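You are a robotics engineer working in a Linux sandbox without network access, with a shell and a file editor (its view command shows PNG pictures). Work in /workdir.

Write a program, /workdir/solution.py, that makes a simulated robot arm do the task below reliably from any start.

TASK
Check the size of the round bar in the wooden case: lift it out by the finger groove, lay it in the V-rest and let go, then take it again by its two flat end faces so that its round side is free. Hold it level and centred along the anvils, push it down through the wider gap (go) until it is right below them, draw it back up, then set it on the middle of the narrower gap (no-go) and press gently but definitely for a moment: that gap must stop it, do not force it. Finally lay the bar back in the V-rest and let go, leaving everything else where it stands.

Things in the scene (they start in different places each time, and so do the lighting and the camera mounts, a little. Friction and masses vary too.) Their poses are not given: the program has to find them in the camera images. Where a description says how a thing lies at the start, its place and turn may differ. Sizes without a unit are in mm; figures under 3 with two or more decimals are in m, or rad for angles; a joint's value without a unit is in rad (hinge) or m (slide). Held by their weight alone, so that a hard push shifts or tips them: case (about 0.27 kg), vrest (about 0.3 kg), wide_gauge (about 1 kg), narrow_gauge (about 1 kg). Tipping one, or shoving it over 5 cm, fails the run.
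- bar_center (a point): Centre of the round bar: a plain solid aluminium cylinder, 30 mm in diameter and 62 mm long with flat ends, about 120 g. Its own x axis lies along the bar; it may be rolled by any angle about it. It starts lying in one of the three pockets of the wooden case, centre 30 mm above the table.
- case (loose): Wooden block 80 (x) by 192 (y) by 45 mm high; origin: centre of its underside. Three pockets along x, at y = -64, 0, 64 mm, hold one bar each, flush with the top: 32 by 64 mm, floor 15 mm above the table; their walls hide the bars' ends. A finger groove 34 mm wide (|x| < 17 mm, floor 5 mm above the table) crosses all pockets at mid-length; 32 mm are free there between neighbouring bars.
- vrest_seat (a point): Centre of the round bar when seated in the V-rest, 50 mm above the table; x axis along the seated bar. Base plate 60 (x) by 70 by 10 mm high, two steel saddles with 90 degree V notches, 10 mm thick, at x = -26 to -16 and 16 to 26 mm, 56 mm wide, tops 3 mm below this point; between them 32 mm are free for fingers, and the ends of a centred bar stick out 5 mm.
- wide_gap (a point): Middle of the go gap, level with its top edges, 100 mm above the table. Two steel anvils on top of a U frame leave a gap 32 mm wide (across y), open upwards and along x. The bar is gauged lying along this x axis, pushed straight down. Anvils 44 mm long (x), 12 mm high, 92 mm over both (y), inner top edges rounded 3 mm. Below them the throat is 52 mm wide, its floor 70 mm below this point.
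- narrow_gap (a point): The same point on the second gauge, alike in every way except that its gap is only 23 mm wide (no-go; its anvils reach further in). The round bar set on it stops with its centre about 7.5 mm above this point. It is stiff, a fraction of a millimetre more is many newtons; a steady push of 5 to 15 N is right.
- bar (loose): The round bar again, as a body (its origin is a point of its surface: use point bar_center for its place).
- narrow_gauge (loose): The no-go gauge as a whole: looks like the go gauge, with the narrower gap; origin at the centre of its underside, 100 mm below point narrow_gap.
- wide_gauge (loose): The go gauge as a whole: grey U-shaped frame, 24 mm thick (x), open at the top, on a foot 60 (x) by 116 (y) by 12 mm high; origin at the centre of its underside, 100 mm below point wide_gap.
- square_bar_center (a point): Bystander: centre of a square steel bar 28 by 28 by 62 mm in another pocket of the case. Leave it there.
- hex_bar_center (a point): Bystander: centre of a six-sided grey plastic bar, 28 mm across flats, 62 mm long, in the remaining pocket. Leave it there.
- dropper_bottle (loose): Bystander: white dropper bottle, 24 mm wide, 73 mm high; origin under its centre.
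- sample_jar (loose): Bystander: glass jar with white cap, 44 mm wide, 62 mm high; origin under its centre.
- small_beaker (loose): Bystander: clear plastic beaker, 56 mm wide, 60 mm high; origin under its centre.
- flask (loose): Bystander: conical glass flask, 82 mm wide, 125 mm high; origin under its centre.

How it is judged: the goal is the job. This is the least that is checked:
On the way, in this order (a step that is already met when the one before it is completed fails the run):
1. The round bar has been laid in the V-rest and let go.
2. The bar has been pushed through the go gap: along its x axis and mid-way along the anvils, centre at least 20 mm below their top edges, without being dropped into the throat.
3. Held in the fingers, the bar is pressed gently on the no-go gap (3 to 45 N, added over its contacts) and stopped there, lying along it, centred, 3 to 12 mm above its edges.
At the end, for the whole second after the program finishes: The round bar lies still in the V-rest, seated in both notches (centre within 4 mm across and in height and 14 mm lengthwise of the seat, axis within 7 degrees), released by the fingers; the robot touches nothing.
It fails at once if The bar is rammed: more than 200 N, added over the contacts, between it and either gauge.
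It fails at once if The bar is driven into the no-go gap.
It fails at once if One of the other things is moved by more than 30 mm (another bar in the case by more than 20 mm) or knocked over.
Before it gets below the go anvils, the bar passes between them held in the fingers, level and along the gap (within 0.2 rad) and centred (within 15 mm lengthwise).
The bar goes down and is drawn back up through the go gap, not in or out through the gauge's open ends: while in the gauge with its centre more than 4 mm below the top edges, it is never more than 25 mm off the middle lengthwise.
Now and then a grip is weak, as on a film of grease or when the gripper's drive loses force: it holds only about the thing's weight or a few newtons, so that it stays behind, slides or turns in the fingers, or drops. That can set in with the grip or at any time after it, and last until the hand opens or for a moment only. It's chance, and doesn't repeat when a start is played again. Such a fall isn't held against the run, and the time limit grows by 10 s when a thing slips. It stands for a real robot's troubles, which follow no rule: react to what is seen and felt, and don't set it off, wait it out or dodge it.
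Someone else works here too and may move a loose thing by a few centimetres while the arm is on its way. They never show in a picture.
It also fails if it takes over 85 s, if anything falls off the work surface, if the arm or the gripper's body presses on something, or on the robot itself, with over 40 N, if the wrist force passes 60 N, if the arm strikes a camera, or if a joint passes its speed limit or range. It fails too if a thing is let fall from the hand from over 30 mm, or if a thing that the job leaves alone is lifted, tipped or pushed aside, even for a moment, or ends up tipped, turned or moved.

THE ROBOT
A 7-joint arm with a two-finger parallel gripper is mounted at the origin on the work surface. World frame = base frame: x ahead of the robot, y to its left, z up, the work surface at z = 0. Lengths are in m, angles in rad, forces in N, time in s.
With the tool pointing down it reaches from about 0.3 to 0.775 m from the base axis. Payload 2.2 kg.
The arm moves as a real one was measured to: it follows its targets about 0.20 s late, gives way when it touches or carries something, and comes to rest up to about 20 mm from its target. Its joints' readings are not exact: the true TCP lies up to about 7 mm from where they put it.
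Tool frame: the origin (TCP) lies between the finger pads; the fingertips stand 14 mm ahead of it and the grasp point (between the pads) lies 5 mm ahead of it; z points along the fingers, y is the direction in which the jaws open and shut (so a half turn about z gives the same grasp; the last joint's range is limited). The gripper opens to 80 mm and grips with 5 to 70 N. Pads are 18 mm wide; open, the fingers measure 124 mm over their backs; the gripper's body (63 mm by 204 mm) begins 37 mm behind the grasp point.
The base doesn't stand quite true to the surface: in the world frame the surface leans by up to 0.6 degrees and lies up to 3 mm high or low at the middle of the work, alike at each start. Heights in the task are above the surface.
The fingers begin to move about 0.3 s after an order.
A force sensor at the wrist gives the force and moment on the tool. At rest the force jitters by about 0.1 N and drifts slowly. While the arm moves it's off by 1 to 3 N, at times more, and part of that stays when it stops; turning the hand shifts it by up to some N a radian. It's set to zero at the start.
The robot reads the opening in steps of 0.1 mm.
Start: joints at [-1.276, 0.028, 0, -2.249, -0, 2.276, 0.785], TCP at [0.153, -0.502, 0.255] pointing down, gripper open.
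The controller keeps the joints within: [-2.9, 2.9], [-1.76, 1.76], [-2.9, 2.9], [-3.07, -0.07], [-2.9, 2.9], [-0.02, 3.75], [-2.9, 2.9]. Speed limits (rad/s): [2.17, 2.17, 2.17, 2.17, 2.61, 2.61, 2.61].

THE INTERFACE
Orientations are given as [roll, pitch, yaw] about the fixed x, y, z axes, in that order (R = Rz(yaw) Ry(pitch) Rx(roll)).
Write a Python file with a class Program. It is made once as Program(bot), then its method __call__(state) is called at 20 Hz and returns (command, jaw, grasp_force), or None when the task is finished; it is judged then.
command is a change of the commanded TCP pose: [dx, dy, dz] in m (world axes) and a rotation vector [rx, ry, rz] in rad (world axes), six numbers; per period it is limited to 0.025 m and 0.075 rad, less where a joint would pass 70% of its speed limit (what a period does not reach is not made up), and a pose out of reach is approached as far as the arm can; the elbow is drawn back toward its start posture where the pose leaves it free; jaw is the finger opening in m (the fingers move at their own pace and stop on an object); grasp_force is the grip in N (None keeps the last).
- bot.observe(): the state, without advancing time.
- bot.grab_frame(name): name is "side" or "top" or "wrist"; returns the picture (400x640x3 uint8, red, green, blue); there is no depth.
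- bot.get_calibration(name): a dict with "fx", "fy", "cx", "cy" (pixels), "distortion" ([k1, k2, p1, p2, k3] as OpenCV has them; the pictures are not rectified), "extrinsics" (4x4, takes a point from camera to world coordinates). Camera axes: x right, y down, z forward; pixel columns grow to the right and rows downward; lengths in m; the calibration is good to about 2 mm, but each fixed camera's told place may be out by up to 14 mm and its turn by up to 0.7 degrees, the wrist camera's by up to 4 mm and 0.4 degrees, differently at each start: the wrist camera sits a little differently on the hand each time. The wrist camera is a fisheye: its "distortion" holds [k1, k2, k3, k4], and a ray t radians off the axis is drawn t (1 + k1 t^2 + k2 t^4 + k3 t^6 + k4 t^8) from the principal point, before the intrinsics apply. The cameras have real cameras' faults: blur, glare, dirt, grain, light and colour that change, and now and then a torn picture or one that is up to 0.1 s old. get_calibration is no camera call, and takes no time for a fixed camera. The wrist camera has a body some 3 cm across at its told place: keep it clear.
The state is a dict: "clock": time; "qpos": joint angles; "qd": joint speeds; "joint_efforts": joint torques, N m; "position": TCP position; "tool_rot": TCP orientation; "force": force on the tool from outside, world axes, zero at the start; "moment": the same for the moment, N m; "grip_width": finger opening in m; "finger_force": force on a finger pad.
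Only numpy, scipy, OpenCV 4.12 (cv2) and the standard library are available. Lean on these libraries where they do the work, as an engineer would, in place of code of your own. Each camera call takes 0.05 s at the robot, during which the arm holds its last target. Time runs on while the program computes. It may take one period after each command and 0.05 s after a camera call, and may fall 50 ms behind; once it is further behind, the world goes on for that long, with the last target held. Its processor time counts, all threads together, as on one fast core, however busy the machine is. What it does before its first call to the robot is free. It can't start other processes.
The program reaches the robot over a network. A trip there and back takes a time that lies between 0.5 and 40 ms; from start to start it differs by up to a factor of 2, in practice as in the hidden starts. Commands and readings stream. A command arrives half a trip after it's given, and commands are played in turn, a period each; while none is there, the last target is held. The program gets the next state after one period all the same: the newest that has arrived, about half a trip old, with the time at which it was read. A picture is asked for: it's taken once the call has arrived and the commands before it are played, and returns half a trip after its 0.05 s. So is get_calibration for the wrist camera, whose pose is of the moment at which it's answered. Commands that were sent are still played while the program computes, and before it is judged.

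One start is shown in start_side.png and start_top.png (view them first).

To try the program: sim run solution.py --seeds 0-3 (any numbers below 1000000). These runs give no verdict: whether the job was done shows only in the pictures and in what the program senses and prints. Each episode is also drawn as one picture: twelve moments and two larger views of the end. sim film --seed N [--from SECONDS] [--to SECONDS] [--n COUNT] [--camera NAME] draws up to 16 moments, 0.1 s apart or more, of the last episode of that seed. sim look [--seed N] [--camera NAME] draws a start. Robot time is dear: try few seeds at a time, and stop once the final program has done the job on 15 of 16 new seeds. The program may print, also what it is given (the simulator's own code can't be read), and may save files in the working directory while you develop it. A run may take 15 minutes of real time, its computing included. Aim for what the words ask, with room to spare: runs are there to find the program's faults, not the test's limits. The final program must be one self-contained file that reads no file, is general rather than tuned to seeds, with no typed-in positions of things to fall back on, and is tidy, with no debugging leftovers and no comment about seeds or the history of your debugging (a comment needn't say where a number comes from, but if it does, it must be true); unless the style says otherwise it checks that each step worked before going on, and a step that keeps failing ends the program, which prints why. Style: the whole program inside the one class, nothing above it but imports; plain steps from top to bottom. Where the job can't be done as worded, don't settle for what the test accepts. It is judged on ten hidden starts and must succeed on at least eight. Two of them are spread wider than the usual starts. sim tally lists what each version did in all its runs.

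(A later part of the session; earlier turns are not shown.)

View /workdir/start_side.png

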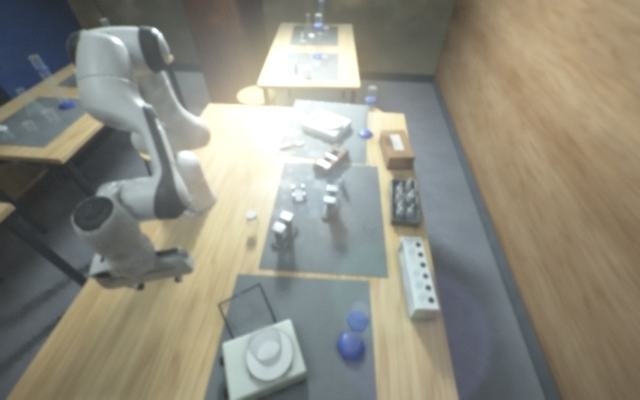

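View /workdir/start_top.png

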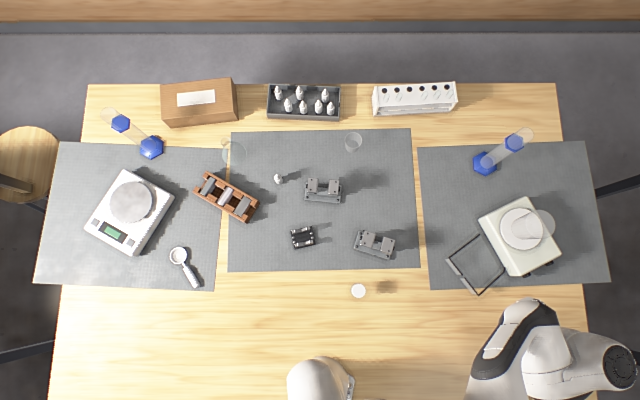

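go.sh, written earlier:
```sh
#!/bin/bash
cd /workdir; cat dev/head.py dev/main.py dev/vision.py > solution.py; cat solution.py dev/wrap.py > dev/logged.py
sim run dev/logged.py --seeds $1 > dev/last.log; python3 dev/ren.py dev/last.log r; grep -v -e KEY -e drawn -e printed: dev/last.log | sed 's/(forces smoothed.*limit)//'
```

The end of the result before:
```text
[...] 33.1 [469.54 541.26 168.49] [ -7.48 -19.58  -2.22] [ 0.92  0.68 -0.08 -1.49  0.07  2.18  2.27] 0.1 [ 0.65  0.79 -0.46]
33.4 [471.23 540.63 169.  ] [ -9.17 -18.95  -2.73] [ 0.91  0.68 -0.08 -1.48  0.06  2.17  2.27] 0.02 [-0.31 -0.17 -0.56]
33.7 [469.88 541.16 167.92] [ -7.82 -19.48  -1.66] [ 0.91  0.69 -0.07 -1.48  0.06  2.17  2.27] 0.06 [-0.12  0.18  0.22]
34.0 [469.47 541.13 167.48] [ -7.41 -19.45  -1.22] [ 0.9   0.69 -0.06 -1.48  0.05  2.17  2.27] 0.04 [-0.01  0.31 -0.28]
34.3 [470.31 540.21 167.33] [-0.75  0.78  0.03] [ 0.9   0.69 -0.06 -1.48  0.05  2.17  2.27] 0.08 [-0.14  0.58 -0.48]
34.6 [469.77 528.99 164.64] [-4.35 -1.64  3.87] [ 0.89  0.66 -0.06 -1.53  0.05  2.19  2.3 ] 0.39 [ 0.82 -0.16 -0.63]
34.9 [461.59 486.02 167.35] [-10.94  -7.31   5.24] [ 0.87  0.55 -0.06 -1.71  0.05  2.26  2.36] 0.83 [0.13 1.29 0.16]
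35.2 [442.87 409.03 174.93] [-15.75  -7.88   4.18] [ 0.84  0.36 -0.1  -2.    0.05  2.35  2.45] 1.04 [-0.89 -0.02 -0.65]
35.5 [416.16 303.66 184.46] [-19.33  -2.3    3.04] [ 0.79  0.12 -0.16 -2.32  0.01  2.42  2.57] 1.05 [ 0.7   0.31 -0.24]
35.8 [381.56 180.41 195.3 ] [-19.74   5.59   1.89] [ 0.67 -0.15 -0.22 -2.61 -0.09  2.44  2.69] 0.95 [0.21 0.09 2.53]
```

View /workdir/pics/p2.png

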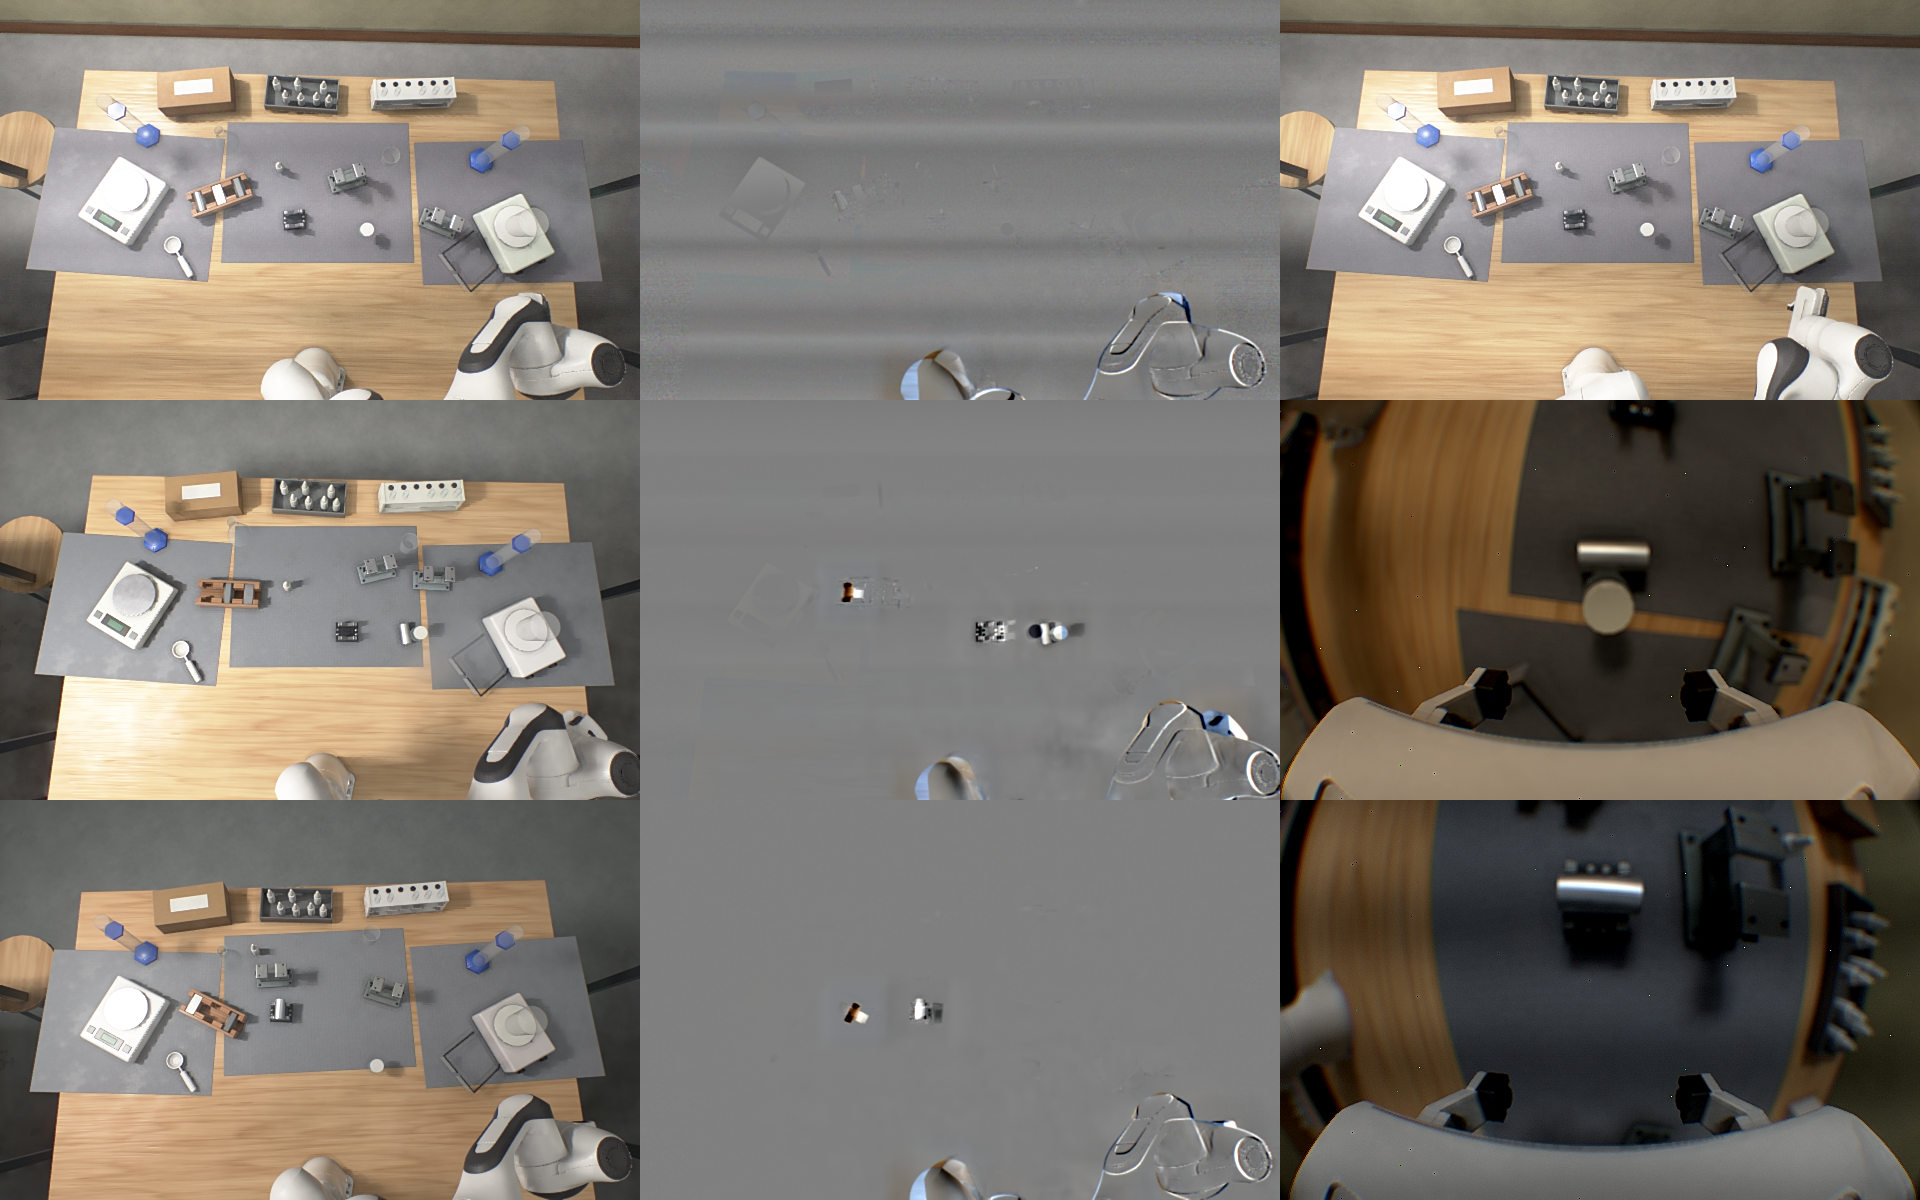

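```bash
cd /workdir && cat dev/head.py dev/main.py
```

```bash
cd /workdir && cat dev/vision.py; cat dev/wrap.py dev/go.sh dev/mkdrop.py
```

```text
from types import SimpleNamespace

import cv2
import numpy as np
from scipy.spatial.transform import Rotation


class Program:
    """Gauges the round bar: case, V-rest, go gap, no-go gap, V-rest.

    Poses are 4x4 matrices. The hand frame has its origin at the grasp point, z up the fingers, y across the jaws and
    x towards the wrist camera. Steps that move the arm are generators, which yield one command per period.
    """

    RADIUS, LENGTH, BAR_WEIGHT = 0.015, 0.062, 1.2
    PERIOD = 0.05
    GRIP_FORCE = 60.0
    PRESS_FORCE = 9.0
    ATTEMPTS = 5
    LATEST_REGRIP_IN_REST, LATEST_REGRIP_ON_NO_GO = 39.0, 62.0
    START_TCP, START_YAW = (0.153, -0.502, 0.255), -1.276
    TRAVEL_HEIGHT = 0.147
    BODY_HEIGHT = 0.037

    # The arm's kinematics (a, d, sign of the twist), and its stiffness, friction and sag as fitted to test moves.
    LINKS = ((0, 0.333, 0), (0, 0, -1), (0, 0.316, 1), (0.0825, 0, 1), (-0.0825, 0.384, -1), (0, 0, 1), (0.088, 0, 1))
    JOINT_STIFFNESS = np.array([40, 30, 50, 25, 35, 25, 10])
    HAND_STIFFNESS = np.array([400, 400, 400, 15, 15, 15])
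    FRICTION = np.array([0.78, 1.09, 0.68, 0.81, 0.78, 0.57, 0.34])
    SAG = 2.6

    class Setback(Exception):
        """A step did not work out and is to be tried again."""

    class Stuck(Exception):
        """Going on would do harm."""

    def __init__(self, bot):
        self.bot = bot
        self.build_models()
        self.hand_in_tool = self.pose((0, 0, 0.005), roll=np.pi)
        self.read(bot.observe())

        self.target = self.hand
        self.commanded = self.pose(self.START_TCP, roll=np.pi, yaw=self.START_YAW) @ self.hand_in_tool
        self.recent_targets = [self.hand] * 6
        self.trim, self.sliding = np.zeros(6), np.zeros(7)
        self.force, self.force_zero, self.push = np.zeros(3), np.zeros(3), 0.0
        self.jaw = 0.08

        self.lens = self.mount = self.first_top_view = self.first_poses = None
        self.things = {}            # poses of "case", "rest", "go" and "no-go"
        self.seen_close = set()     # those of them that the wrist camera has located
        self.table = 0.0            # the table's height as the arm measures it
        self.bar_profiles, self.wrong_pockets = [], set()
        self.bar_place = "case"     # one of the things, "hand" or "lost"
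        self.bar_seen = None        # the bar's pose, if it has just been seen in that place
        self.held = None            # the bar's pose in the hand
        self.held_as_seen = None    # the same as the wrist camera showed it
        self.held_by_ends, self.held_width, self.grip_sure = False, 0.0, False
        self.extra_time = 0.0
        self.steps = self.job()

    def __call__(self, state):
        self.read(state)
        self.force += 0.5 * (np.asarray(state["force"]) - self.force)
        return next(self.steps, None)

    # ------------------------------------------------------------------ the job

    def job(self):
        steps = (("look over the table", self.survey),
                 ("lay the bar in the V-rest", self.lay_and_check),
                 ("pass the go gap", self.check_go),
                 ("press on the no-go gap", self.check_no_go),
                 ("lay the bar back in the V-rest", self.lay_and_check))
        for name, step in steps:
            for _ in range(self.ATTEMPTS):
                try:
                    yield from step()
                    self.say(f"done: {name}")
                    break
                except self.Setback as why:
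                    self.say(f"setback: {why}")
                    self.bar_seen = None
                    self.halt()
                except self.Stuck as why:
                    self.say(f"stopping: {why}")
                    return
            else:
                self.say(f"stopping: could not {name} in {self.ATTEMPTS} attempts")
                return

    def say(self, text):
        print(f"{self.state['clock']:5.1f} s  {text}")

    def survey(self):
        yield from self.tick()
        self.calibrate_wrist_camera()
        view = self.first_top_view = self.top_view()
        self.things = {}
        for names in (["case"], ["rest"], ["go", "no-go"]):
            model, fits = self.models[names[-1]], []
            for score, T in self.search_table(view, model, 0.05):
                if all(np.linalg.norm((T - other)[:2, 3]) > 0.07 for other in self.things.values()):
                    T, match = self.refine([view], model, T, T, [0.02, 0.02, 0.0005, 0.001, 0.001, 0.2])
                    fits.append((score + match, T))
            fits = sorted(fits, key=lambda fit: -fit[0])[:len(names)]
            if len(fits) < len(names) or fits[-1][0] < 0.7:
                raise self.Setback(f"the top camera does not show the {names[-1]}")
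            poses = [T for _, T in fits]
            if len(poses) == 2:
                poses.sort(key=lambda T: -self.gap_evidence(view, T))
            self.things.update(zip(names, poses))
        self.first_poses, self.bar_profiles = dict(self.things), [self.profiles(view)]

    def lay_and_check(self):
        if self.held is None and self.bar_place != "rest":
            yield from self.take_bar()
        if self.held is not None:
            yield from self.lay_in_rest()
        yield from self.look_at_seat()
        if abs(self.apply(np.linalg.inv(self.things["rest"]), self.bar_seen[:3, 3])[0]) > 0.008:
            yield from self.take_from_seat()
            raise self.Setback("the bar lay too far along the V-rest")

    def check_go(self):
        yield from self.hold_by_ends(renew_if_weak=True)
        gap = yield from self.line_up_with_gap("go")
        if self.grip_needs_renewing(self.LATEST_REGRIP_IN_REST):
            raise self.Setback("the grip is too weak to enter the go gap")
        yield from self.slide(gap, -0.030 - self.bar_in(gap)[2], 0.025, 8.0)
        yield from self.wait(0.2)
        deepest = self.hand
        yield from self.draw_out(gap)
        self.check_grip()
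        if (gap - deepest @ self.held)[2, 3] < 0.026:
            raise self.Setback("the bar did not get below the go anvils")

    def check_no_go(self):
        yield from self.hold_by_ends(renew_if_weak=False)
        gap = yield from self.line_up_with_gap("no-go")
        yield from self.slide(gap, 0.001 - self.bar_in(gap)[2], 0.014, 2.5)
        pressed = yield from self.press(gap)
        self.check_grip()
        if not 0.003 < self.bar_in(gap)[2] < 0.012:
            self.grip_sure = False
            yield from self.lay_in_rest()
            raise self.Setback("the bar did not come to rest on the no-go gap")
        if not pressed or self.grip_needs_renewing(self.LATEST_REGRIP_ON_NO_GO):
            yield from self.let_go("no-go")
        if not pressed:
            raise self.Setback("the bar gave way in the fingers on the no-go gap")

    def press(self, gap):
        """Press the bar on the gap. True if it bore the force steadily without sinking."""
        self.halt()
        steady, touch = 0, self.bar_in(gap)[2]
        for _ in range(60):
            shortfall = self.PRESS_FORCE - self.felt()[2]
            self.push = np.clip(self.push + 0.15 * shortfall, 0, 2 * self.PRESS_FORCE)
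            self.give_way(gap[:3, 1])
            yield from self.tick()
            steady = steady + 1 if abs(shortfall) < 3 else 0
            if steady == 18 or touch - self.bar_in(gap)[2] > 0.005:
                break
        self.halt()
        yield from self.wait(0.15)
        return steady == 18

    # ------------------------------------------------------------------ taking the bar

    def grip_needs_renewing(self, latest):
        """True if the grip is in doubt and it is early enough to take the bar afresh."""
        return not self.grip_sure and self.state["clock"] < latest + self.extra_time

    def hold_by_ends(self, renew_if_weak):
        for _ in range(self.ATTEMPTS):
            if self.held is None:
                yield from self.take_bar()
            if self.held_by_ends and not (renew_if_weak and self.grip_needs_renewing(self.LATEST_REGRIP_IN_REST)):
                return
            self.say("laying the bar in the V-rest to take it afresh")
            yield from self.lay_in_rest()
        raise self.Setback("there is no firm grip on the bar's ends")

    def take_bar(self):
        if self.bar_place == "lost":
            yield from self.find_lost_bar()
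        if self.bar_place == "lost":
            yield from self.take_loose()
        elif self.bar_place == "case":
            yield from self.take_from_case()
        else:
            yield from self.take_from_seat()

    def take_from_case(self):
        self.jaw = 0.044
        view = yield from self.look_at("case", self.grasp_yaw(self.things["case"], 0), 0.04, 0.16)
        self.table = self.things["case"][2, 3] - self.models["case"].height
        if len(self.bar_profiles) == 1:
            self.bar_profiles.append(self.profiles(view))

        # At an end pocket the hand leans, so that its end beyond the case passes over the bottles.
        bar = self.seat("case")
        yaw = self.grasp_yaw(bar, 0)
        lean = 0.1 * self.round_pocket() * np.sign(np.cos(yaw - self.yaw_of(bar)))
        yield from self.move(self.pose(bar[:3, 3] + [0, 0, 0.052], roll=lean, yaw=yaw))
        yield from self.settle()
        self.locate("case", 0.04)
        first, bar = bar, self.seat("case")
        if np.linalg.norm((bar - first)[:2, 3]) > 0.007:
            raise self.Setback("the case has been moved")
        self.table = bar[2, 3] - self.models["case"].height
        yield from self.reach_down(self.pose(bar[:3, 3] + [0, 0, 0.002], roll=lean, yaw=self.grasp_yaw(bar, 0)))
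        yield from self.close_on(bar, by_ends=False)
        yield from self.move(self.raised(self.target, 0.035), speed=0.05)

    def take_from_seat(self):
        """Take the bar by its end faces from the V-rest, or from a gauge in which it was left."""
        name = self.bar_place
        if self.bar_seen is None:
            yield from self.look_at_seat()
        bar, place = self.bar_seen, self.things[name]

        # Next to anvils the fingers take the end faces higher up, so that the hand's body stays above them.
        options = [self.pose(bar[:3, 3] + [0, 0, up], yaw=self.grasp_yaw(bar, np.pi / 2))
                   for up in {"rest": (0.003, 0.016), "no-go": (0.003,), "go": (0.021,)}[name]]
        grasp = next((option for option in options if self.clearance(option) > 0.002), options[-1])
        yield from self.move(self.raised(grasp, 0.045))
        yield from self.confirm(name)
        yield from self.reach_down(grasp)
        if name == "go":
            yield from self.slide(place, -0.005, 0.008, 2.0)
        yield from self.close_on(bar, by_ends=True)
        if name == "go":
            yield from self.move(self.raised(self.target, 0.005), speed=0.02)
            yield from self.move(self.raised(self.hand_for(place), -0.045), speed=0.02)
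            yield from self.draw_out(place)
        else:
            yield from self.move(self.raised(self.target, 0.03), speed=0.06)
        self.check_grip(expect_shift=name == "go")

    def take_loose(self):
        """Take the bar from where it fell, with the grasp that stays clearest of the things round it."""
        bar, options = self.bar_seen, []
        self.jaw = 0.08
        for by_ends, rolls in ((True, (0, 0.3, -0.3, 0.6, -0.6)), (False, (0, 0.15, -0.15, 0.3, -0.3))):
            for roll in rolls:
                turn = np.pi / 2 * by_ends
                level = self.pose(bar[:3, 3], roll=roll, yaw=self.grasp_yaw(bar, turn) + turn)
                grasp = level @ self.pose((0, 0, 0.002), yaw=-turn)
                opening = 0.08 if by_ends else 0.056
                room = min(self.clearance(grasp, opening, self.things), 0.008)
                options.append((room - 0.004 * abs(roll) - 0.1 * by_ends * max(abs(bar[2, 0]) - 0.1, 0),
                                room, grasp, opening, by_ends))
        _, room, grasp, self.jaw, by_ends = max(options, key=lambda option: option[0])
        if room < -0.003:
            raise self.Stuck("the bar has fallen where the hand has no room to take it")
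        above = grasp @ self.pose((0, 0, (self.table + 0.13 - grasp[2, 3]) / grasp[2, 2]))
        yield from self.move(above)
        yield from self.move(grasp @ self.pose((0, 0, 0.035)), speed=0.12)
        yield from self.reach_down(grasp)
        yield from self.close_on(bar, by_ends)
        yield from self.move(above, speed=0.1)
        self.check_grip(expect_shift=True)

    def reach_down(self, grasp):
        self.force_zero = self.force.copy()
        yield from self.move(grasp, speed=0.06, guard=7.0)
        yield from self.settle(0.001)

    def close_on(self, bar, by_ends):
        opening, self.bar_seen = self.jaw, None
        self.jaw, least, most = (0.054, 0.060, 0.064) if by_ends else (0.016, 0.0282, 0.0305)
        yield from self.wait_for_fingers()
        found = self.state["grip_width"]
        if not least < found < most:
            if self.bar_place == "case" and found > 0.024:
                self.wrong_pockets.add(self.round_pocket())
            else:
                self.bar_place = "lost"
            self.jaw = opening
            yield from self.wait_for_fingers()
            raise self.Setback(f"the fingers closed to {found * 1000:.1f} mm, which is not the round bar")

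        # Closing centres the bar between the pads and turns it square to them.
        bar = np.linalg.inv(self.hand) @ bar
        pitch = 0.0 if by_ends else -np.arctan(bar[2, 0] / bar[0, 0])
        self.held = self.pose(bar[:3, 3] * [1, 0, 1], pitch=pitch, yaw=np.pi / 2 * by_ends)
        self.held_by_ends, self.held_width, self.held_as_seen = by_ends, found, None
        self.bar_place, self.grip_sure = "hand", True

    # ------------------------------------------------------------------ placing the bar

    def lay_in_rest(self):
        yaw = self.grasp_yaw(self.things["rest"], self.yaw_of(self.held))
        yield from self.look_at("rest", yaw, 0.05, 0.13 - self.held[2, 3])
        self.check_grip()
        seat = self.things["rest"]

        # Held by its side the bar may roll with the hand, which lifts one end of the hand's body over a gauge.
        rolls = [0.0] if self.held_by_ends else sorted(np.arange(-0.28, 0.29, 0.02), key=abs)
        roll = max(rolls, key=lambda roll: min(self.clearance(self.hand_for(seat, roll)), 0.004))
        yield from self.move(self.raised(self.hand_for(seat, roll), 0.045))
        closer = yield from self.confirm("rest")
        seat = self.things["rest"] = self.displaced(seat, self.difference(closer, seat) / 2)
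        self.force_zero = self.force.copy()
        yield from self.move(self.raised(self.hand_for(seat, roll), 0.008), speed=0.08, guard=7.0)
        yield from self.settle(0.001)
        self.force_zero = self.force.copy()

        # In a weak grip the bar stays in the notches and slides up between the pads with hardly any force.
< truncated lines 314-527 >
...nd((self.things[name], self.models[name].boxes))
        view = self.seen_from(view, seat)
        score, T = self.search(view, model, np.eye(4), (0.016, 0.002), [-0.04, 0, 0.04], 0.001)[0]
        T, match = self.refine([view], model, T, np.eye(4), [0.01, 0.0006, 0.0003, 0.003, 0.003, 0.01])
        return seat @ T, score + match

    def fit_held_bar(self, guess):
        """The bar's pose in the hand as the wrist camera shows it, or None if it is not clear."""
        model, by_ends = self.models["bar"], self.held_by_ends
        sigma = [0.0015, 0.0005, 0.0015, 0.003, 0.003, 0.02] if by_ends else [0.003, 0.0005, 0.002, 0.003, 0.03, 0.003]
        for _ in range(2):
            view = self.seen_from(self.wrist_view(bar_blocks=False), self.hand)
            near, match = self.refine([view], model, guess, guess, sigma)
            if match > 0.55:
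                return near
        found = [self.search(view, model, self.pose((0, 0, z), pitch=pitch, yaw=np.pi / 2 * by_ends),
                             (0.016, 0.001), [0], 0.001)[0]
                 for z in np.arange(-0.022, 0.013, 0.003) for pitch in ([0] if by_ends else np.arange(-0.6, 0.61, 0.2))]
        fits = [self.refine([view], model, T, T, sigma) for _, T in sorted(found, key=lambda hit: -hit[0])[:4]]
        far, best = max(fits, key=lambda fit: fit[1] - 8 * np.linalg.norm((fit[0] - guess)[:3, 3]))
        return far if best > max(match + 0.1, 0.5) else None

    def check_grip(self, expect_shift=False):
        """See how the bar lies in the fingers. If it has slid or turned, follow it and distrust the grip.

        Glare makes the bar look a little nearer than it is, so later looks are compared with the first one.
        """
        first = self.held_as_seen is None
        before = self.held if first else self.held_as_seen
        seen = self.fit_held_bar(before)
        if seen is None:
            return
        change = self.difference(seen, before)
        shift = np.linalg.norm(change[:3])
        if shift > (0.0016 if self.held_by_ends and not first else 0.004) or np.linalg.norm(change[3:]) > 0.08:
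            self.held, self.held_as_seen = self.displaced(self.held, change), seen
            if not expect_shift:
                self.say(f"the bar has shifted by {shift * 1000:.0f} mm in the fingers")
                self.grip_sure = False
        elif first:
            self.held_as_seen = seen
            if self.held_by_ends:
                sight = self.mount[:3, 3] - self.held[:3, 3]
                across = change[0] - change[2] * sight[0] / sight[2]
                self.held = self.displaced(self.held, [across * (1 if expect_shift else 0.5), 0, 0, 0, 0, change[5]])

    def find_lost_bar(self):
        """Clear the top camera's view, see what has changed since the start, and look there with the wrist camera."""
        self.jaw = 0.08
        yield from self.rise(self.table + self.TRAVEL_HEIGHT)
        swing = self.START_YAW - np.arctan2(self.target[1, 3], self.target[0, 3])
        yield from self.move(self.pose(self.START_TCP, yaw=self.wound_yaw(self.target) + swing), speed=0.32)
        yield from self.wait(0.3)
        for guess in self.lost_bar_guesses(self.top_view())[:2]:
            if (yield from self.look_for_bar(guess)):
                return
        self.bar_place = "case"
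        raise self.Setback("the bar is nowhere to be seen outside the case")

    def lost_bar_guesses(self, view):
        """Bar-shaped changes in the top picture, likeliest first. The emptied pocket and moved things change it too."""
        first = self.first_top_view
        change = np.log((view.image + view.floor) / (first.image + first.floor))
        change -= np.median(change[::4, ::4], axis=(0, 1))
        view.image = 100 * np.exp(change)
        size = cv2.blur(np.abs(change).mean(2), (7, 7))
        guesses = []
        for score, T in self.search_table(view, self.models["bar"], 0.035):
            column, row = np.clip(self.project(view, T[:3, 3]).astype(int), 0, np.array(size.shape[::-1]) - 1)
            on_a_thing = any(np.all(np.abs(self.apply(np.linalg.inv(self.first_poses[name]), T[:3, 3])[:2]) < half)
                             for name, half in (("case", (0.045, 0.11)), ("rest", (0.045, 0.05))))
            guesses.append((score * min(size[row, column], 0.12) * (0.3 if on_a_thing else 1), T))
        return [T for _, T in sorted(guesses, key=lambda guess: -guess[0])]

    def look_for_bar(self, guess):
        """Look from two places for the bar near a guess: in a seat, on the table or on top of a thing."""
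        model, views = self.models["bar"], []
        over = self.pose((*guess[:2, 3], self.table + 0.16), yaw=self.grasp_yaw(guess, np.pi / 2))
        for back in (0.06, 0.0):
            yield from self.travel(over @ self.pose((-back, 0, 0)))
            views.append(self.wrist_view())
        self.locate_neighbours(views[0], self.raised(over, -0.145), list(self.things))

        fits = []
        for height in (self.RADIUS, 0.027, 0.05, 0.06, 0.107, 0.115):
            level = self.pose((*guess[:2, 3], self.table + height), yaw=self.yaw_of(guess))
            score, T = self.search(views[0], model, level, 0.06, np.arange(-0.35, 0.36, 0.07), 0.0015)[0]
            T, match = self.refine(views, model, T, T, [0.02, 0.02, 0.001, 0.02, 0.02, 0.2])
            along, across, above = self.apply(np.linalg.inv(self.things["case"]), T[:3, 3])
            if abs(along) > 0.03 or abs(across) > 0.09 or above > 0.025:
                fits.append((score + match + 0.1 * (height == self.RADIUS), T))
        match, T = max(fits, key=lambda fit: fit[0], default=(0, None))
        if match < 0.8:
            return False
        self.bar_place = self.seat_under(T)
        if self.bar_place != "lost" and abs((T - self.seat(self.bar_place))[2, 3]) > 0.008:
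            self.bar_place = "lost"
        self.bar_seen = T if self.bar_place == "lost" else None
        return True

    def seen_from(self, view, frame):
        """The same view with that frame as its world."""
        inverse = np.linalg.inv(frame)
        return SimpleNamespace(**{**vars(view), "camera": inverse @ view.camera,
                                  "blockers": [(inverse @ T, boxes) for T, boxes in view.blockers]})

    def gap_evidence(self, view, gauge):
        """Positive if the anvils' bright tops begin where the go gap ends, negative for the no-go gap."""
        across = np.arange(0.008, 0.0225, 0.0005)
        evidence = 0.0
        for side in (1, -1):
            grid = np.stack(np.meshgrid(np.linspace(-0.018, 0.018, 15), side * across, [-0.001]), -1)[:, :, 0]
            rise = np.gradient(np.log(self.sample(view, self.apply(gauge, grid)).mean((1, 2)) + view.floor))
            evidence += rise[(across > 0.015) & (across < 0.0195)].max() - rise[(across > 0.01) & (across < 0.0143)].max()
        return evidence

    def profiles(self, view):
        """The brightness across the top of the bar in each pocket."""
        grid = np.stack(np.meshgrid(np.linspace(-0.024, 0.024, 13), np.linspace(-0.012, 0.012, 25), [0.013]), -1)[:, :, 0]
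        case = self.things["case"]
        return np.array([self.sample(view, self.apply(case, grid + [0, y, 0])).mean((1, 2)) for y in (-0.064, 0, 0.064)])

    def round_pocket(self):
        """The round bar's pocket, -1, 0 or 1: the square bar is evenly bright, and the plastic bar is the duller of the rest."""
        brightness = np.log(np.array(self.bar_profiles) + 5)
        square = brightness.std(2).sum(0).argmin()
        peaks = brightness.max(2).sum(0)
        peaks[square] -= 10
        peaks[[pocket + 1 for pocket in self.wrong_pockets]] -= 100
        return int(peaks.argmax()) - 1

    # ------------------------------------------------------------------ moving

    def read(self, state):
        self.state = state
        self.hand = self.pose(state["position"], *state["tool_rot"]) @ self.hand_in_tool

    def felt(self):
        return self.force - self.force_zero

    def raised(self, T, up):
        return self.displaced(T, [0, 0, up, 0, 0, 0])

    def jacobian(self, point):
        T, axes, origins = np.eye(4), [], []
        for (a, d, twist), angle in zip(self.LINKS, self.state["qpos"]):
            c, s, straight = np.cos(angle), np.sin(angle), 1 - abs(twist)
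            T = T @ [[c, -s, 0, a], [s * straight, c * straight, -twist, -d * twist],
                     [s * twist, c * twist, straight, d * straight], [0, 0, 0, 1]]
            axes.append(T[:3, 2])
            origins.append(T[:3, 3])
        return np.c_[np.cross(axes, point - np.array(origins)), axes].T

    def tick(self):
        """One period of following the target.

        The arm is a spring with friction in its joints. The command leads the target by the stretch that overcomes
        friction and weight, and a slow trim takes up what is left.
        """
        recent = self.recent_targets = self.recent_targets[1:] + [self.target]
        error = self.difference(recent[0], self.hand)
        velocity = self.difference(recent[-1], recent[-2]) / self.PERIOD
        J = self.jacobian(self.hand[:3, 3])
        flange = self.jacobian(self.apply(self.hand, (0, 0, 0.1036)))
        inverse = np.linalg.pinv(J)
        wanted = inverse @ (velocity + 5 * error) + (np.eye(7) - inverse @ J) @ self.state["qd"]
        self.sliding += 0.7 * (np.tanh(wanted / 0.006) - self.sliding)
        calm = 1 / (1 + np.sum((velocity / ([0.05] * 3 + [0.2] * 3)) ** 2))
        bound = np.array([0.003] * 3 + [0.01] * 3)
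        self.trim = np.clip(self.trim + 0.06 * calm * np.clip(error, -bound, bound), -5 * bound, 5 * bound)
        load = self.SAG + self.BAR_WEIGHT * (self.held is not None) - self.push
        stiffness = np.diag(self.JOINT_STIFFNESS) + flange.T * self.HAND_STIFFNESS @ flange
        lead = self.trim + J @ np.linalg.solve(stiffness, self.FRICTION * self.sliding + load * J[2])

        tool = np.linalg.inv(self.hand_in_tool)
        command = self.difference(self.displaced(self.target, lead) @ tool, self.commanded @ tool)
        command /= max(1, np.linalg.norm(command[:3]) / 0.024, np.linalg.norm(command[3:]) / 0.072)
        self.commanded = self.displaced(self.commanded @ tool, command) @ self.hand_in_tool
        yield command, self.jaw, self.GRIP_FORCE

        if self.held is not None:
            self.feel_grip()

    def feel_grip(self):
        if self.state["grip_width"] < self.jaw + 0.001:
            self.bar_place = self.seat_under(self.hand @ self.held)
            self.held, self.jaw = None, self.held_width + 0.013
            self.extra_time = 10.0
            raise self.Setback("the bar slipped from the fingers")
        if self.grip_sure and self.state["finger_force"] < 0.75 * self.GRIP_FORCE:
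            self.say(f"the grip has weakened to {self.state['finger_force']:.0f} N")
            self.grip_sure = False

    def halt(self):
        """Make the hand's present pose the target."""
        self.target, self.push = self.hand, 0.0
        self.recent_targets = [self.hand] * len(self.recent_targets)

    def wait(self, seconds):
        for _ in range(round(seconds / self.PERIOD)):
            yield from self.tick()

    def wait_for_fingers(self):
        yield from self.wait(0.4)
        widths = []
        while len(widths) < 3 or (np.ptp(widths[-3:]) > 0.0003 and len(widths) < 30):
            widths.append(self.state["grip_width"])
            yield from self.tick()

    def settle(self, tolerance=0.003):
        """Wait until the hand is still and near its target."""
        for period in range(25):
            before = self.hand
            yield from self.tick()
            still = np.linalg.norm((self.hand - before)[:3, 3]) < 0.00025
            if period > 3 and still and np.linalg.norm((self.hand - self.target)[:2, 3]) < tolerance:
                break
        if np.any(np.abs(self.difference(self.hand, self.target)) > [0.012] * 3 + [0.08] * 3):
            if np.linalg.norm(self.force) < 5:
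                # Nothing holds the hand back, so the controller has dropped a part of the commands.
                self.commanded, self.trim = self.raised(self.hand, 0.004), np.zeros(6)
            raise self.Setback("the arm did not reach its pose")

    def move(self, goal, speed=0.3, guard=15.0):
        """Move straight and smoothly to a pose. A force over the guard is a setback."""
        start = self.target
        turn = self.wound_yaw(goal) - self.wound_yaw(start)
        change = self.difference(self.displaced(goal, [0, 0, 0, 0, 0, -turn]), start)
        distance, angle = np.linalg.norm(change[:3]), np.hypot(np.linalg.norm(change[3:]), turn)
        count = int(max(0.3 + distance / speed, 2.4 * distance ** 0.5, 0.2 + angle / 1.05) / self.PERIOD)
        for u in np.linspace(0, 1, count + 1)[1:]:
            share = u * u * (3 - 2 * u)
            self.target = self.displaced(self.displaced(start, change * share), [0, 0, 0, 0, 0, turn * share])
            yield from self.tick()
            if np.linalg.norm(self.felt()) > guard:
                raise self.Setback("the hand met something on its way")

    def rise(self, height):
        if self.target[2, 3] < height - 0.005:
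            yield from self.move(self.raised(self.target, height - self.target[2, 3]), speed=0.15, guard=30.0)

    def travel(self, goal):
        """Go to a pose, over the top of everything if it is far off."""
        height = goal[2, 3]
        if np.linalg.norm((goal - self.target)[:2, 3]) > 0.08:
            safe = self.table + self.TRAVEL_HEIGHT - (0 if self.held is None else self.held[2, 3])
            yield from self.rise(safe)
            yield from self.move(self.raised(goal, max(safe - height, 0)))
        yield from self.rise(height)
        if np.abs(goal - self.target).max() > 1e-4:
            yield from self.move(goal)
        yield from self.settle()

    def give_way(self, axis):
        """Let a sideways force along that axis shift the target. Returns the force beyond the sensor's noise."""
        force = self.felt() @ axis
        excess = np.clip(force - np.clip(force, -1.2, 1.2), -2, 2)
        self.target = self.displaced(self.target, np.r_[0.00015 * excess * axis, 0, 0, 0])
        return abs(excess)

    def slide(self, place, distance, speed, stop_force):
        """Move straight up or down, giving way across a place's x axis. True if a force stops the hand first."""
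        remaining, after = abs(distance), 5
        while after:
            rubbing = self.give_way(place[:3, 1])
            step = min(remaining, speed * self.PERIOD / (1 + 3 * rubbing))
            remaining, after = remaining - step, after - (step == 0)
            self.target = self.raised(self.target, np.sign(distance) * step)
            yield from self.tick()
            if -np.sign(distance) * self.felt()[2] > stop_force:
                self.halt()
                return True
        return False
```

```text

    # ------------------------------------------------------------------ geometry

    @staticmethod
    def pose(position=(0, 0, 0), roll=0.0, pitch=0.0, yaw=0.0):
        T = np.eye(4)
        T[:3, :3] = Rotation.from_euler("xyz", [roll, pitch, yaw]).as_matrix()
        T[:3, 3] = position
        return T

    @staticmethod
    def apply(T, points):
        return np.asarray(points, float) @ T[:3, :3].T + T[:3, 3]

    @staticmethod
    def yaw_of(T):
        return np.arctan2(T[1, 0], T[0, 0])

    @staticmethod
    def difference(A, B):
        """Shift and rotation vector, in world axes, that take pose B to pose A."""
        return np.r_[A[:3, 3] - B[:3, 3], Rotation.from_matrix(A[:3, :3] @ B[:3, :3].T).as_rotvec()]

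    @staticmethod
    def displaced(T, change):
        """Pose T after a shift and a rotation vector in world axes."""
        moved = T.copy()
        moved[:3, 3] += change[:3]
        moved[:3, :3] = Rotation.from_rotvec(change[3:]).as_matrix() @ T[:3, :3]
        return moved

    # ------------------------------------------------------------------ edge models

    @staticmethod
    def line(a, b, side=0, weight=1.0):
        """Edge pieces [start, end, side, weight]. From above, side 1 is brighter on the left, -1 right, 0 either."""
        points = np.linspace(a, b, max(1, round(np.linalg.norm(np.subtract(b, a)) / 7)) + 1)
        return np.c_[points[:-1], points[1:], np.tile([side, weight], (len(points) - 1, 1))]

    @staticmethod
    def screw(x, y, z, radius, side, weight=1.0):
        """Edge pieces round a screw head; side 1 is a bright head, -1 a dark one."""
        turn = np.linspace(0, 2 * np.pi, 7) + np.pi / 6
        points = np.c_[x + 1.1 * radius * np.cos(turn), y + 1.1 * radius * np.sin(turn), np.full(7, z)]
        return np.c_[points[:-1], points[1:], np.tile([side, weight], (6, 1))]

    @staticmethod
    def model(edges, boxes, height, mirrors=((1, 1), (1, -1), (-1, 1), (-1, -1))):
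        """Mirror edges and solid boxes (mm, z from the table) into a model in m with its origin at that height."""
        edges, boxes = np.vstack(edges), np.reshape(boxes, (-1, 2, 3))
        ends = np.vstack([edges[:, :6].reshape(-1, 2, 3) * [a, b, 1] for a, b in mirrors])
        solids = np.vstack([np.sort(boxes * [a, b, 1], axis=1) for a, b in mirrors])
        return SimpleNamespace(ends=(ends - [0, 0, height]) / 1000, boxes=(solids - [0, 0, height]) / 1000,
                               side=np.concatenate([edges[:, 6] * a * b for a, b in mirrors]),
                               weight=np.tile(edges[:, 7], len(mirrors)), height=height / 1000, is_bar=False)

    def build_models(self):
        line, screw = self.line, self.screw
        case = [line((40, 0, 45), (40, 96, 45)), line((17, 96, 45), (40, 96, 45)),
                line((17, 16, 45), (17, 48, 45), -1), line((17, 80, 45), (17, 96, 45), -1),
                line((32, 0, 45), (32, 16, 45)), line((32, 48, 45), (32, 80, 45))]
        case += [line((17, y, 45), (32, y, 45)) for y in (16, 48, 80)]
        rest = [line((30, 0, 10), (30, 35, 10), -1, 0.4), line((0, 35, 10), (30, 35, 10), 1, 0.4),
                line((16, 28, 47), (26, 28, 47)), line((16, 0, 28.8), (26, 0, 28.8)), screw(7.5, 29, 12, 4, 1, 2)]
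        for x, side in ((16, -1), (26, 0)):
            rest += [line((x, 0, 28.8), (x, 18.2, 47), side), line((x, 18.2, 47), (x, 28, 47), side)]
        self.models = {
            "case": self.model(case, [(32, 0, 0, 40, 96, 45), (17, 16, 0, 40, 48, 45), (17, 80, 0, 40, 96, 45)], 30),
            "rest": self.model(rest, [(0, 0, 0, 30, 35, 10), (16, 0, 0, 26, 28, 28), (16, 9, 0, 26, 28, 37),
                                      (16, 18, 0, 26, 28, 47)], 50)}
        for name, gap in (("go", 32), ("no-go", 23)):
            gauge = [line((22, gap / 2 + 2, 99.5), (22, 46, 99.5), 0, 0.6), line((0, 46, 99.5), (22, 46, 99.5), 0, 0.2),
                     line((0, gap / 2 + 1, 99), (22, gap / 2 + 1, 99), 1, 0.2), screw(15, 36, 100.5, 2.7, -1, 4),
                     line((30, 0, 12), (30, 58, 12), 0, 0.4), line((0, 58, 12), (30, 58, 12), 0, 0.4),
                     screw(22, 49, 13, 3.5, -1, 0.5)]
            self.models[name] = self.model(gauge, [(0, gap / 2 + 1.5, 88, 22, 45, 99), (0, 26, 0, 12, 44, 88),
                                                   (0, 0, 0, 12, 44, 30), (0, 0, 0, 29, 57, 11)], 100)
        pad = [line((4, 42, -9), (4, 45, -9), -1), line((4, 45, -9), (4, 48, -9), -1),
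               line((-12, 42, 7), (-12, 44.5, 7), 1), line((-12, 44.5, 7), (-12, 47, 7), 1),
               line((-7.5, 40.2, -4.7), (-9, 40.2, -1.5), 1, 2), line((-4.5, 40.2, -6), (-7.5, 40.2, -4.7), 1, 2),
               line((3, 41.6, -9), (-1, 41.6, -9), 1), line((-12, 41.9, 1), (-12, 41.9, 6), 1)]
        self.pads = [self.model(pad, [], 0, [(1, side)]) for side in (1, -1)]
        self.models["bar"] = SimpleNamespace(boxes=np.zeros((0, 2, 3)), height=self.RADIUS, is_bar=True)

    def bar_outline(self, eye):
        """The bar's two contour lines and the visible parts of its rims, seen from a point in its own frame."""
        facing = np.arctan2(eye[2], eye[1])
        spread = np.arccos(self.RADIUS / np.hypot(eye[1], eye[2]))
        along = np.linspace(-0.03, 0.03, 8)
        curves = [(along, self.RADIUS, np.full(8, facing + sign * spread)) for sign in (1, -1)]
        for x in (-0.031, 0.031):
            arc = np.pi if eye[0] / x > 1 else spread - 0.15
            curves.append((np.full(11, x), self.RADIUS - 0.0003, facing + np.linspace(-arc, arc, 11)))
        curves = [np.c_[x, radius * np.cos(turn), radius * np.sin(turn)] for x, radius, turn in curves]
        ends = np.vstack([np.stack([curve[:-1], curve[1:]], 1) for curve in curves])
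        return ends, np.zeros(len(ends)), np.ones(len(ends))

    def visible_edges(self, view, model, T):
        """The model's edge pieces at pose T that neither the thing itself nor the view's blockers hide."""
        eye = view.camera[:3, 3]
        if model.is_bar:
            ends, side, weight = self.bar_outline(self.apply(np.linalg.inv(T), eye))
        else:
            ends, side, weight = model.ends, model.side, model.weight
        ends = self.apply(T, ends)
        middle = ends.mean(1)
        pixels = self.project(view, middle)
        seen = np.all((pixels > 6) & (pixels < np.array(view.image.shape[1::-1]) - 7), axis=1)
        for frame, boxes in [(T, model.boxes)] + view.blockers:
            inverse = np.linalg.inv(frame)
            start = self.apply(inverse, middle)[:, None, None]
            ray = self.apply(inverse, eye) - start + 1e-9
            crossings = (boxes - start) / ray
            enter, leave = np.maximum(crossings.min(2).max(2), 0), np.minimum(crossings.max(2).min(2), 1)
            seen &= ~np.any((leave - enter) * np.linalg.norm(ray[:, 0], axis=2) > 0.0015, axis=1)
        return ends[seen], side[seen], weight[seen]

    # ------------------------------------------------------------------ finding things in pictures

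    @staticmethod
    def make_view(picture, lens, camera, fisheye, blockers=()):
        """A picture without its stuck pixels, with its lens, its pose and the boxes that block its sight."""
        median = cv2.medianBlur(picture, 3)
        image = np.where(cv2.absdiff(picture, median) > 40, median, picture) if fisheye else picture
        image = cv2.GaussianBlur(image.astype(np.float32), (0, 0), 0.8 if fisheye else 0.6)
        return SimpleNamespace(image=image, lens=lens, camera=camera, fisheye=fisheye, blockers=list(blockers),
                               floor=0.15 * float(image[::8, ::8].mean()) + 2)

    @staticmethod
    def project(view, points):
        lens = view.lens
        local = (points - view.camera[:3, 3]) @ view.camera[:3, :3]
        if view.fisheye:
            radius = np.hypot(local[..., 0], local[..., 1]) + 1e-9
            angle = np.arctan2(radius, local[..., 2])
            scale = angle * np.polyval(np.r_[lens["distortion"][3::-1], 1], angle ** 2) / radius
        else:
            scale = 1 / local[..., 2]
        return local[..., :2] * scale[..., None] * [lens["fx"], lens["fy"]] + [lens["cx"], lens["cy"]]

    def sample(self, view, points):
        """The picture's colours at a two-dimensional array of world points."""
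        return cv2.remap(view.image, self.project(view, points).astype(np.float32), None, cv2.INTER_LINEAR,
                         borderMode=cv2.BORDER_REPLICATE)

    def search(self, view, model, T, reach, turns, cell, count=1, apart=0.0):
        """The poses, shifted level from T by up to reach (x, y) and turned, whose edges best match the picture.

        The picture is projected onto level planes, so that a level shift of the model is a shift of the planes.
        """
        eye, spacing = view.camera[:3, 3], 0.0125
        templates = []
        for turn in turns:
            ends, side, _ = self.visible_edges(view, model, self.displaced(T, [0, 0, 0, 0, 0, turn]))
            plane = np.round((ends[..., 2].mean(1) - T[2, 3]) / spacing)
            flat = eye + (ends - eye) * ((T[2, 3] + plane[:, None] * spacing - eye[2]) / (ends[..., 2] - eye[2]))[..., None]
            run = flat[:, 1] - flat[:, 0]
            bright = np.round((np.arctan2(run[:, 1], run[:, 0]) / np.pi + np.where(side < 0, -0.5, 0.5)) * 12)
            offsets = np.round((flat.mean(1) - T[:3, 3])[:, :2] / cell).astype(int)
            templates.append((zip(plane, bright % np.where(side == 0, 12, 24), side != 0), offsets))
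        border = max(np.abs(offsets).max(initial=0) for _, offsets in templates) + 1
        half = np.round(np.multiply(reach, [1, 1]) / cell).astype(int)
        grid = np.stack(np.meshgrid(*[np.arange(-n - border, n + border + 1) * cell for n in half], [0],
                                    indexing="ij"), -1)[:, :, 0] + T[:3, 3]
        gradients, fields = {}, {}

        def field(plane, direction, signed):
            if plane not in gradients:
                image = np.log(self.sample(view, grid + [0, 0, plane * spacing]) + view.floor)
                gx, gy = cv2.Sobel(image, -1, 0, 1), cv2.Sobel(image, -1, 1, 0)
                xx, yy, xy, x, y = (cv2.transform(a, np.ones((1, 3))) for a in (gx * gx, gy * gy, gx * gy, gx, gy))
                power = xx + yy
                norm = power + 0.5 * cv2.GaussianBlur(power, (0, 0), 2) + 6 * np.median(power[::4, ::4]) + 0.01
                gradients[plane] = (xx - yy) / norm, 2 * xy / norm, x / np.sqrt(3 * norm), y / np.sqrt(3 * norm)
            a, b, x, y = gradients[plane]
            angle = direction * np.pi / 12
            if signed:
                return cv2.addWeighted(x, np.cos(angle), y, np.sin(angle), 0)
            return cv2.addWeighted(a, np.cos(2 * angle), b, np.sin(2 * angle), 0)

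        rows, columns = 2 * half + 1
        scores = np.zeros((len(turns), rows, columns), np.float32)
        for score, (keys, offsets) in zip(scores, templates):
            for key, (i, j) in zip(keys, offsets + border):
                if key not in fields:
                    fields[key] = field(*key)
                score += fields[key][i:i + rows, j:j + columns]
            score /= max(len(offsets), 10)
        best, found = scores.max(0), []
        for _ in range(count):
            i, j = np.unravel_index(best.argmax(), best.shape)
            change = [(i - half[0]) * cell, (j - half[1]) * cell, 0, 0, 0, turns[scores[:, i, j].argmax()]]
            found.append((float(best[i, j]), self.displaced(T, change)))
            cv2.circle(best, (int(j), int(i)), round(apart / cell), -1, -1)
        return found

    def refine(self, views, model, T, prior, sigma):
        """Fit pose T to the pictures' edges, held to the prior pose with these standard deviations.

        Returns the pose and the share of the model's visible edges that were found in place.
        """
        steps = np.arange(-6, 6.01, 0.5)
        stiffness = 1 / np.square(sigma)
        for width in (3.0, 3.0, 2.5, 2.0, 1.7, 1.5, 1.2, 1.2):
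            rows, offsets, weights, merits = [], [], [], []
            for view in views:
                ends, side, weight = self.visible_edges(view, model, T)
                if len(ends) < 4:
                    continue
                pixels = self.project(view, ends)
                run = pixels[:, 1] - pixels[:, 0]
                normal = run[:, ::-1] * [1, -1] / (np.linalg.norm(run, axis=1, keepdims=True) + 1e-9)
                along = pixels[:, :1] + run[:, None] * np.linspace(0.15, 0.85, 4)[:, None]
                spots = along[:, :, None] + normal[:, None, None] * steps[:, None]
                colours = cv2.remap(view.image, spots.reshape(len(ends), -1, 2).astype(np.float32), None,
                                    cv2.INTER_LINEAR).reshape(len(ends), 4, -1, 3).mean(1)
                slope = colours[:, 2:] - colours[:, :-2]
                strength = np.linalg.norm(slope, axis=2) * (side[:, None] * slope.sum(2) >= 0)
                left, peak, right = strength[:, :-2], strength[:, 1:-1], strength[:, 2:]
                place = steps[2:-2] + 0.25 * (right - left) / np.maximum(2 * peak - left - right, 1e-6)
                contrast = peak / (colours[:, 2:-2].mean(2) + view.floor)
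                merit = (peak >= left) * (peak > right) * contrast / (contrast + 0.05) * np.exp(-0.5 * (place / width) ** 2)
                merit *= np.sqrt(peak / (peak.max(1, keepdims=True) + 1e-6))
                pick = np.arange(len(ends)), merit.argmax(1)
                middle = ends.mean(1)
                motions = np.stack([np.broadcast_to(axis, middle.shape) for axis in np.eye(3)]
                                   + [np.cross(axis, middle - T[:3, 3]) for axis in np.eye(3)])
                flow = (self.project(view, middle + 1e-5 * motions) - self.project(view, middle)) / 1e-5
                rows.append(np.sum(flow * normal, axis=2).T)
                offsets.append(np.clip(place[pick], -6, 6))
                weights.append(merit[pick] * weight)
                merits.append(merit[pick])
            if not rows:
                return T, 0.0
            rows, offsets, weights = np.vstack(rows), np.concatenate(offsets), np.concatenate(weights)
            change = np.zeros(6)
            for _ in range(4):
                robust = weights / (1 + ((offsets - rows @ change) / (0.6 * width)) ** 2)
                change = np.linalg.solve(rows.T * robust @ rows + np.diag(stiffness),
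                                         rows.T @ (robust * offsets) + stiffness * self.difference(prior, T))
            T = self.displaced(T, change)
        return T, float(np.concatenate(merits).mean())


import pickle
Base=Program
class Program(Base):
    def __init__(s,bot):
        s.L=[];s.V=[];s.E=[];super().__init__(bot)
    def __call__(s,st):
        try: r=super().__call__(st)
        except Exception:
            import traceback;print(traceback.format_exc());r=None
        s.L.append((dict(st),s.recent_targets[0],s.hand,s.trim.copy(),s.felt(),s.held,s.push))
        if r is None or st['clock']>84 and len(s.L)%20==0:
            k='%06d'%(abs(s.bot.get_calibration('top')['extrinsics'][0,3])*1e6)
            pickle.dump((s.V,s.L,s.E),open('data/s_%s.pkl'%k,'wb'));print('KEY',k)
        return r
    def note(s,*a): s.E.append((s.state['clock'],)+a)
    def make_view(s,pic,lens,cam,fish,blockers=()):
        v=Base.make_view(pic,lens,cam,fish,blockers)
        s.V.append(dict(t=s.state['clock'],pic=pic.astype('u1'),lens=lens,cam=cam,fish=fish,blockers=blockers,hand=s.hand,held=s.held,things=dict(s.things),tag=None,fits=[],table=s.table));v.k=len(s.V)-1
        return v
    def refine(s,views,m,*a):
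        r=super().refine(views,m,*a);name=[k for k,x in s.models.items() if x is m]
        if name:s.V[views[0].k]['fits'].append((name[0],)+tuple(r)+(views[0].camera,))
        return r
    def fit(s,v,name,reach):
        r=super().fit(v,name,reach);s.note('fit',name,reach,np.round(r[0][:3,3]*1e3,1),round(np.degrees(s.yaw_of(r[0])),1),round(r[1],2));return r
    def fit_seated_bar(s,v,name):
        r=super().fit_seated_bar(v,name);s.note('seated',name,np.round(s.apply(np.linalg.inv(s.seat(name)),r[0][:3,3])*1e3,1),round(r[1],2));return r
    def check_grip(s,**k):
        super().check_grip(**k);s.V[-1]['tag']='grip';s.note('grip',np.round(s.held[:3,3]*1e3,1),np.round(Rotation.from_matrix(s.held[:3,:3]).as_euler('xyz'),3),[round(f[2],2) for f in s.V[-1]['fits']])
    def look_for_bar(s,g):
        r=yield from super().look_for_bar(g);s.note('look_for',np.round(g[:3,3]*1e3),r,s.bar_place,None if s.bar_seen is None else np.round(s.bar_seen[:3,3]*1e3),[(int((f[1][2,3]-s.table)*1e3),round(f[2],2)) for f in s.V[-2]['fits'] if f[0]=='bar']);return r
    def gap_evidence(s,v,g):
        r=super().gap_evidence(v,g);s.note('gap',v.fisheye,round(r,3));return r
    def slide(s,place,*a,**k):
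        n=len(s.L);r=yield from super().slide(place,*a,**k);s.note('slide to',r,None if s.held is None else np.round(s.bar_in(place)*1e3,1),'Fmax',np.round(np.abs([l[4] for l in s.L[n:]]).max(0),1));return r
    def reach_down(s,g):
        s.note('reach','room',round(s.clearance(g),4),s.seen_close.copy());yield from super().reach_down(g)
    def tick(s):
        d=DROP.get(s.key) if hasattr(s,'key') else None
        if d and s.held is not None and not getattr(s,'dropped',0) and eval(d):
            s.dropped=1;print('INDUCED DROP',s.state['clock'],np.round(s.hand[:3,3],3))
        if 0<getattr(s,'dropped',0)<6:
            s.dropped+=1
            for c in super().tick(): yield c[0],s.held_width+.004,c[2]
        else: yield from super().tick()
    def top_view(s):
        v=super().top_view();s.key='%06d'%(abs(v.camera[0,3])*1e6);return v
    def rel(s,n): return s.bar_in(s.things[n])*1e3
DROP={}
#!/bin/bash
cd /workdir; cat dev/head.py dev/main.py dev/vision.py > solution.py; cat solution.py dev/wrap.py > dev/logged.py; [ -n "$2" ] && cat $2 >> dev/logged.py
sim run dev/logged.py --seeds $1 > dev/last.log; python3 dev/ren.py dev/last.log r; grep -v -e KEY -e drawn -e printed: dev/last.log | sed 's/(forces smoothed.*limit)//'
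import pickle,sys
C=dict(transit1="not s.held_by_ends and s.hand[2,3]>.14 and abs(s.rel('rest')[1])<130",
throat="s.held_by_ends and abs(s.rel('go')[1])<5 and abs(s.rel('go')[0])<5 and s.rel('go')[2]<-10",
transit2="s.held_by_ends and s.state['clock']>34 and 90<np.linalg.norm(s.rel('no-go')[:2])<130",
look="s.held_by_ends and abs(s.rel('go')[0])<15 and 45<abs(s.rel('go')[1])<60 and s.rel('go')[2]<47 and np.abs(s.state['qd']).max()<.03",
case="not s.held_by_ends and s.rel('case')[2]>22",
rest="not s.held_by_ends and abs(s.rel('rest')[0])<5 and abs(s.rel('rest')[1])<5 and s.rel('rest')[2]<40",
nogo="s.held_by_ends and abs(s.rel('no-go')[1])<3 and abs(s.rel('no-go')[0])<3 and s.rel('no-go')[2]<22",
transit3="s.held_by_ends and s.state['clock']>44 and 80<np.linalg.norm(s.rel('rest')[:2])<110",
lift="s.held_by_ends and s.hand[2,3]>.125")
D={}
for a in sys.argv[1:]:
    s,c=a.split(':');D['%06d'%(abs(pickle.load(open(f'data/s{s}.pkl','rb'))[0][2]['extrinsics'][0,3])*1e6)]=C[c]
open('dev/drop.py','w').write('DROP=%r\n'%D)
```

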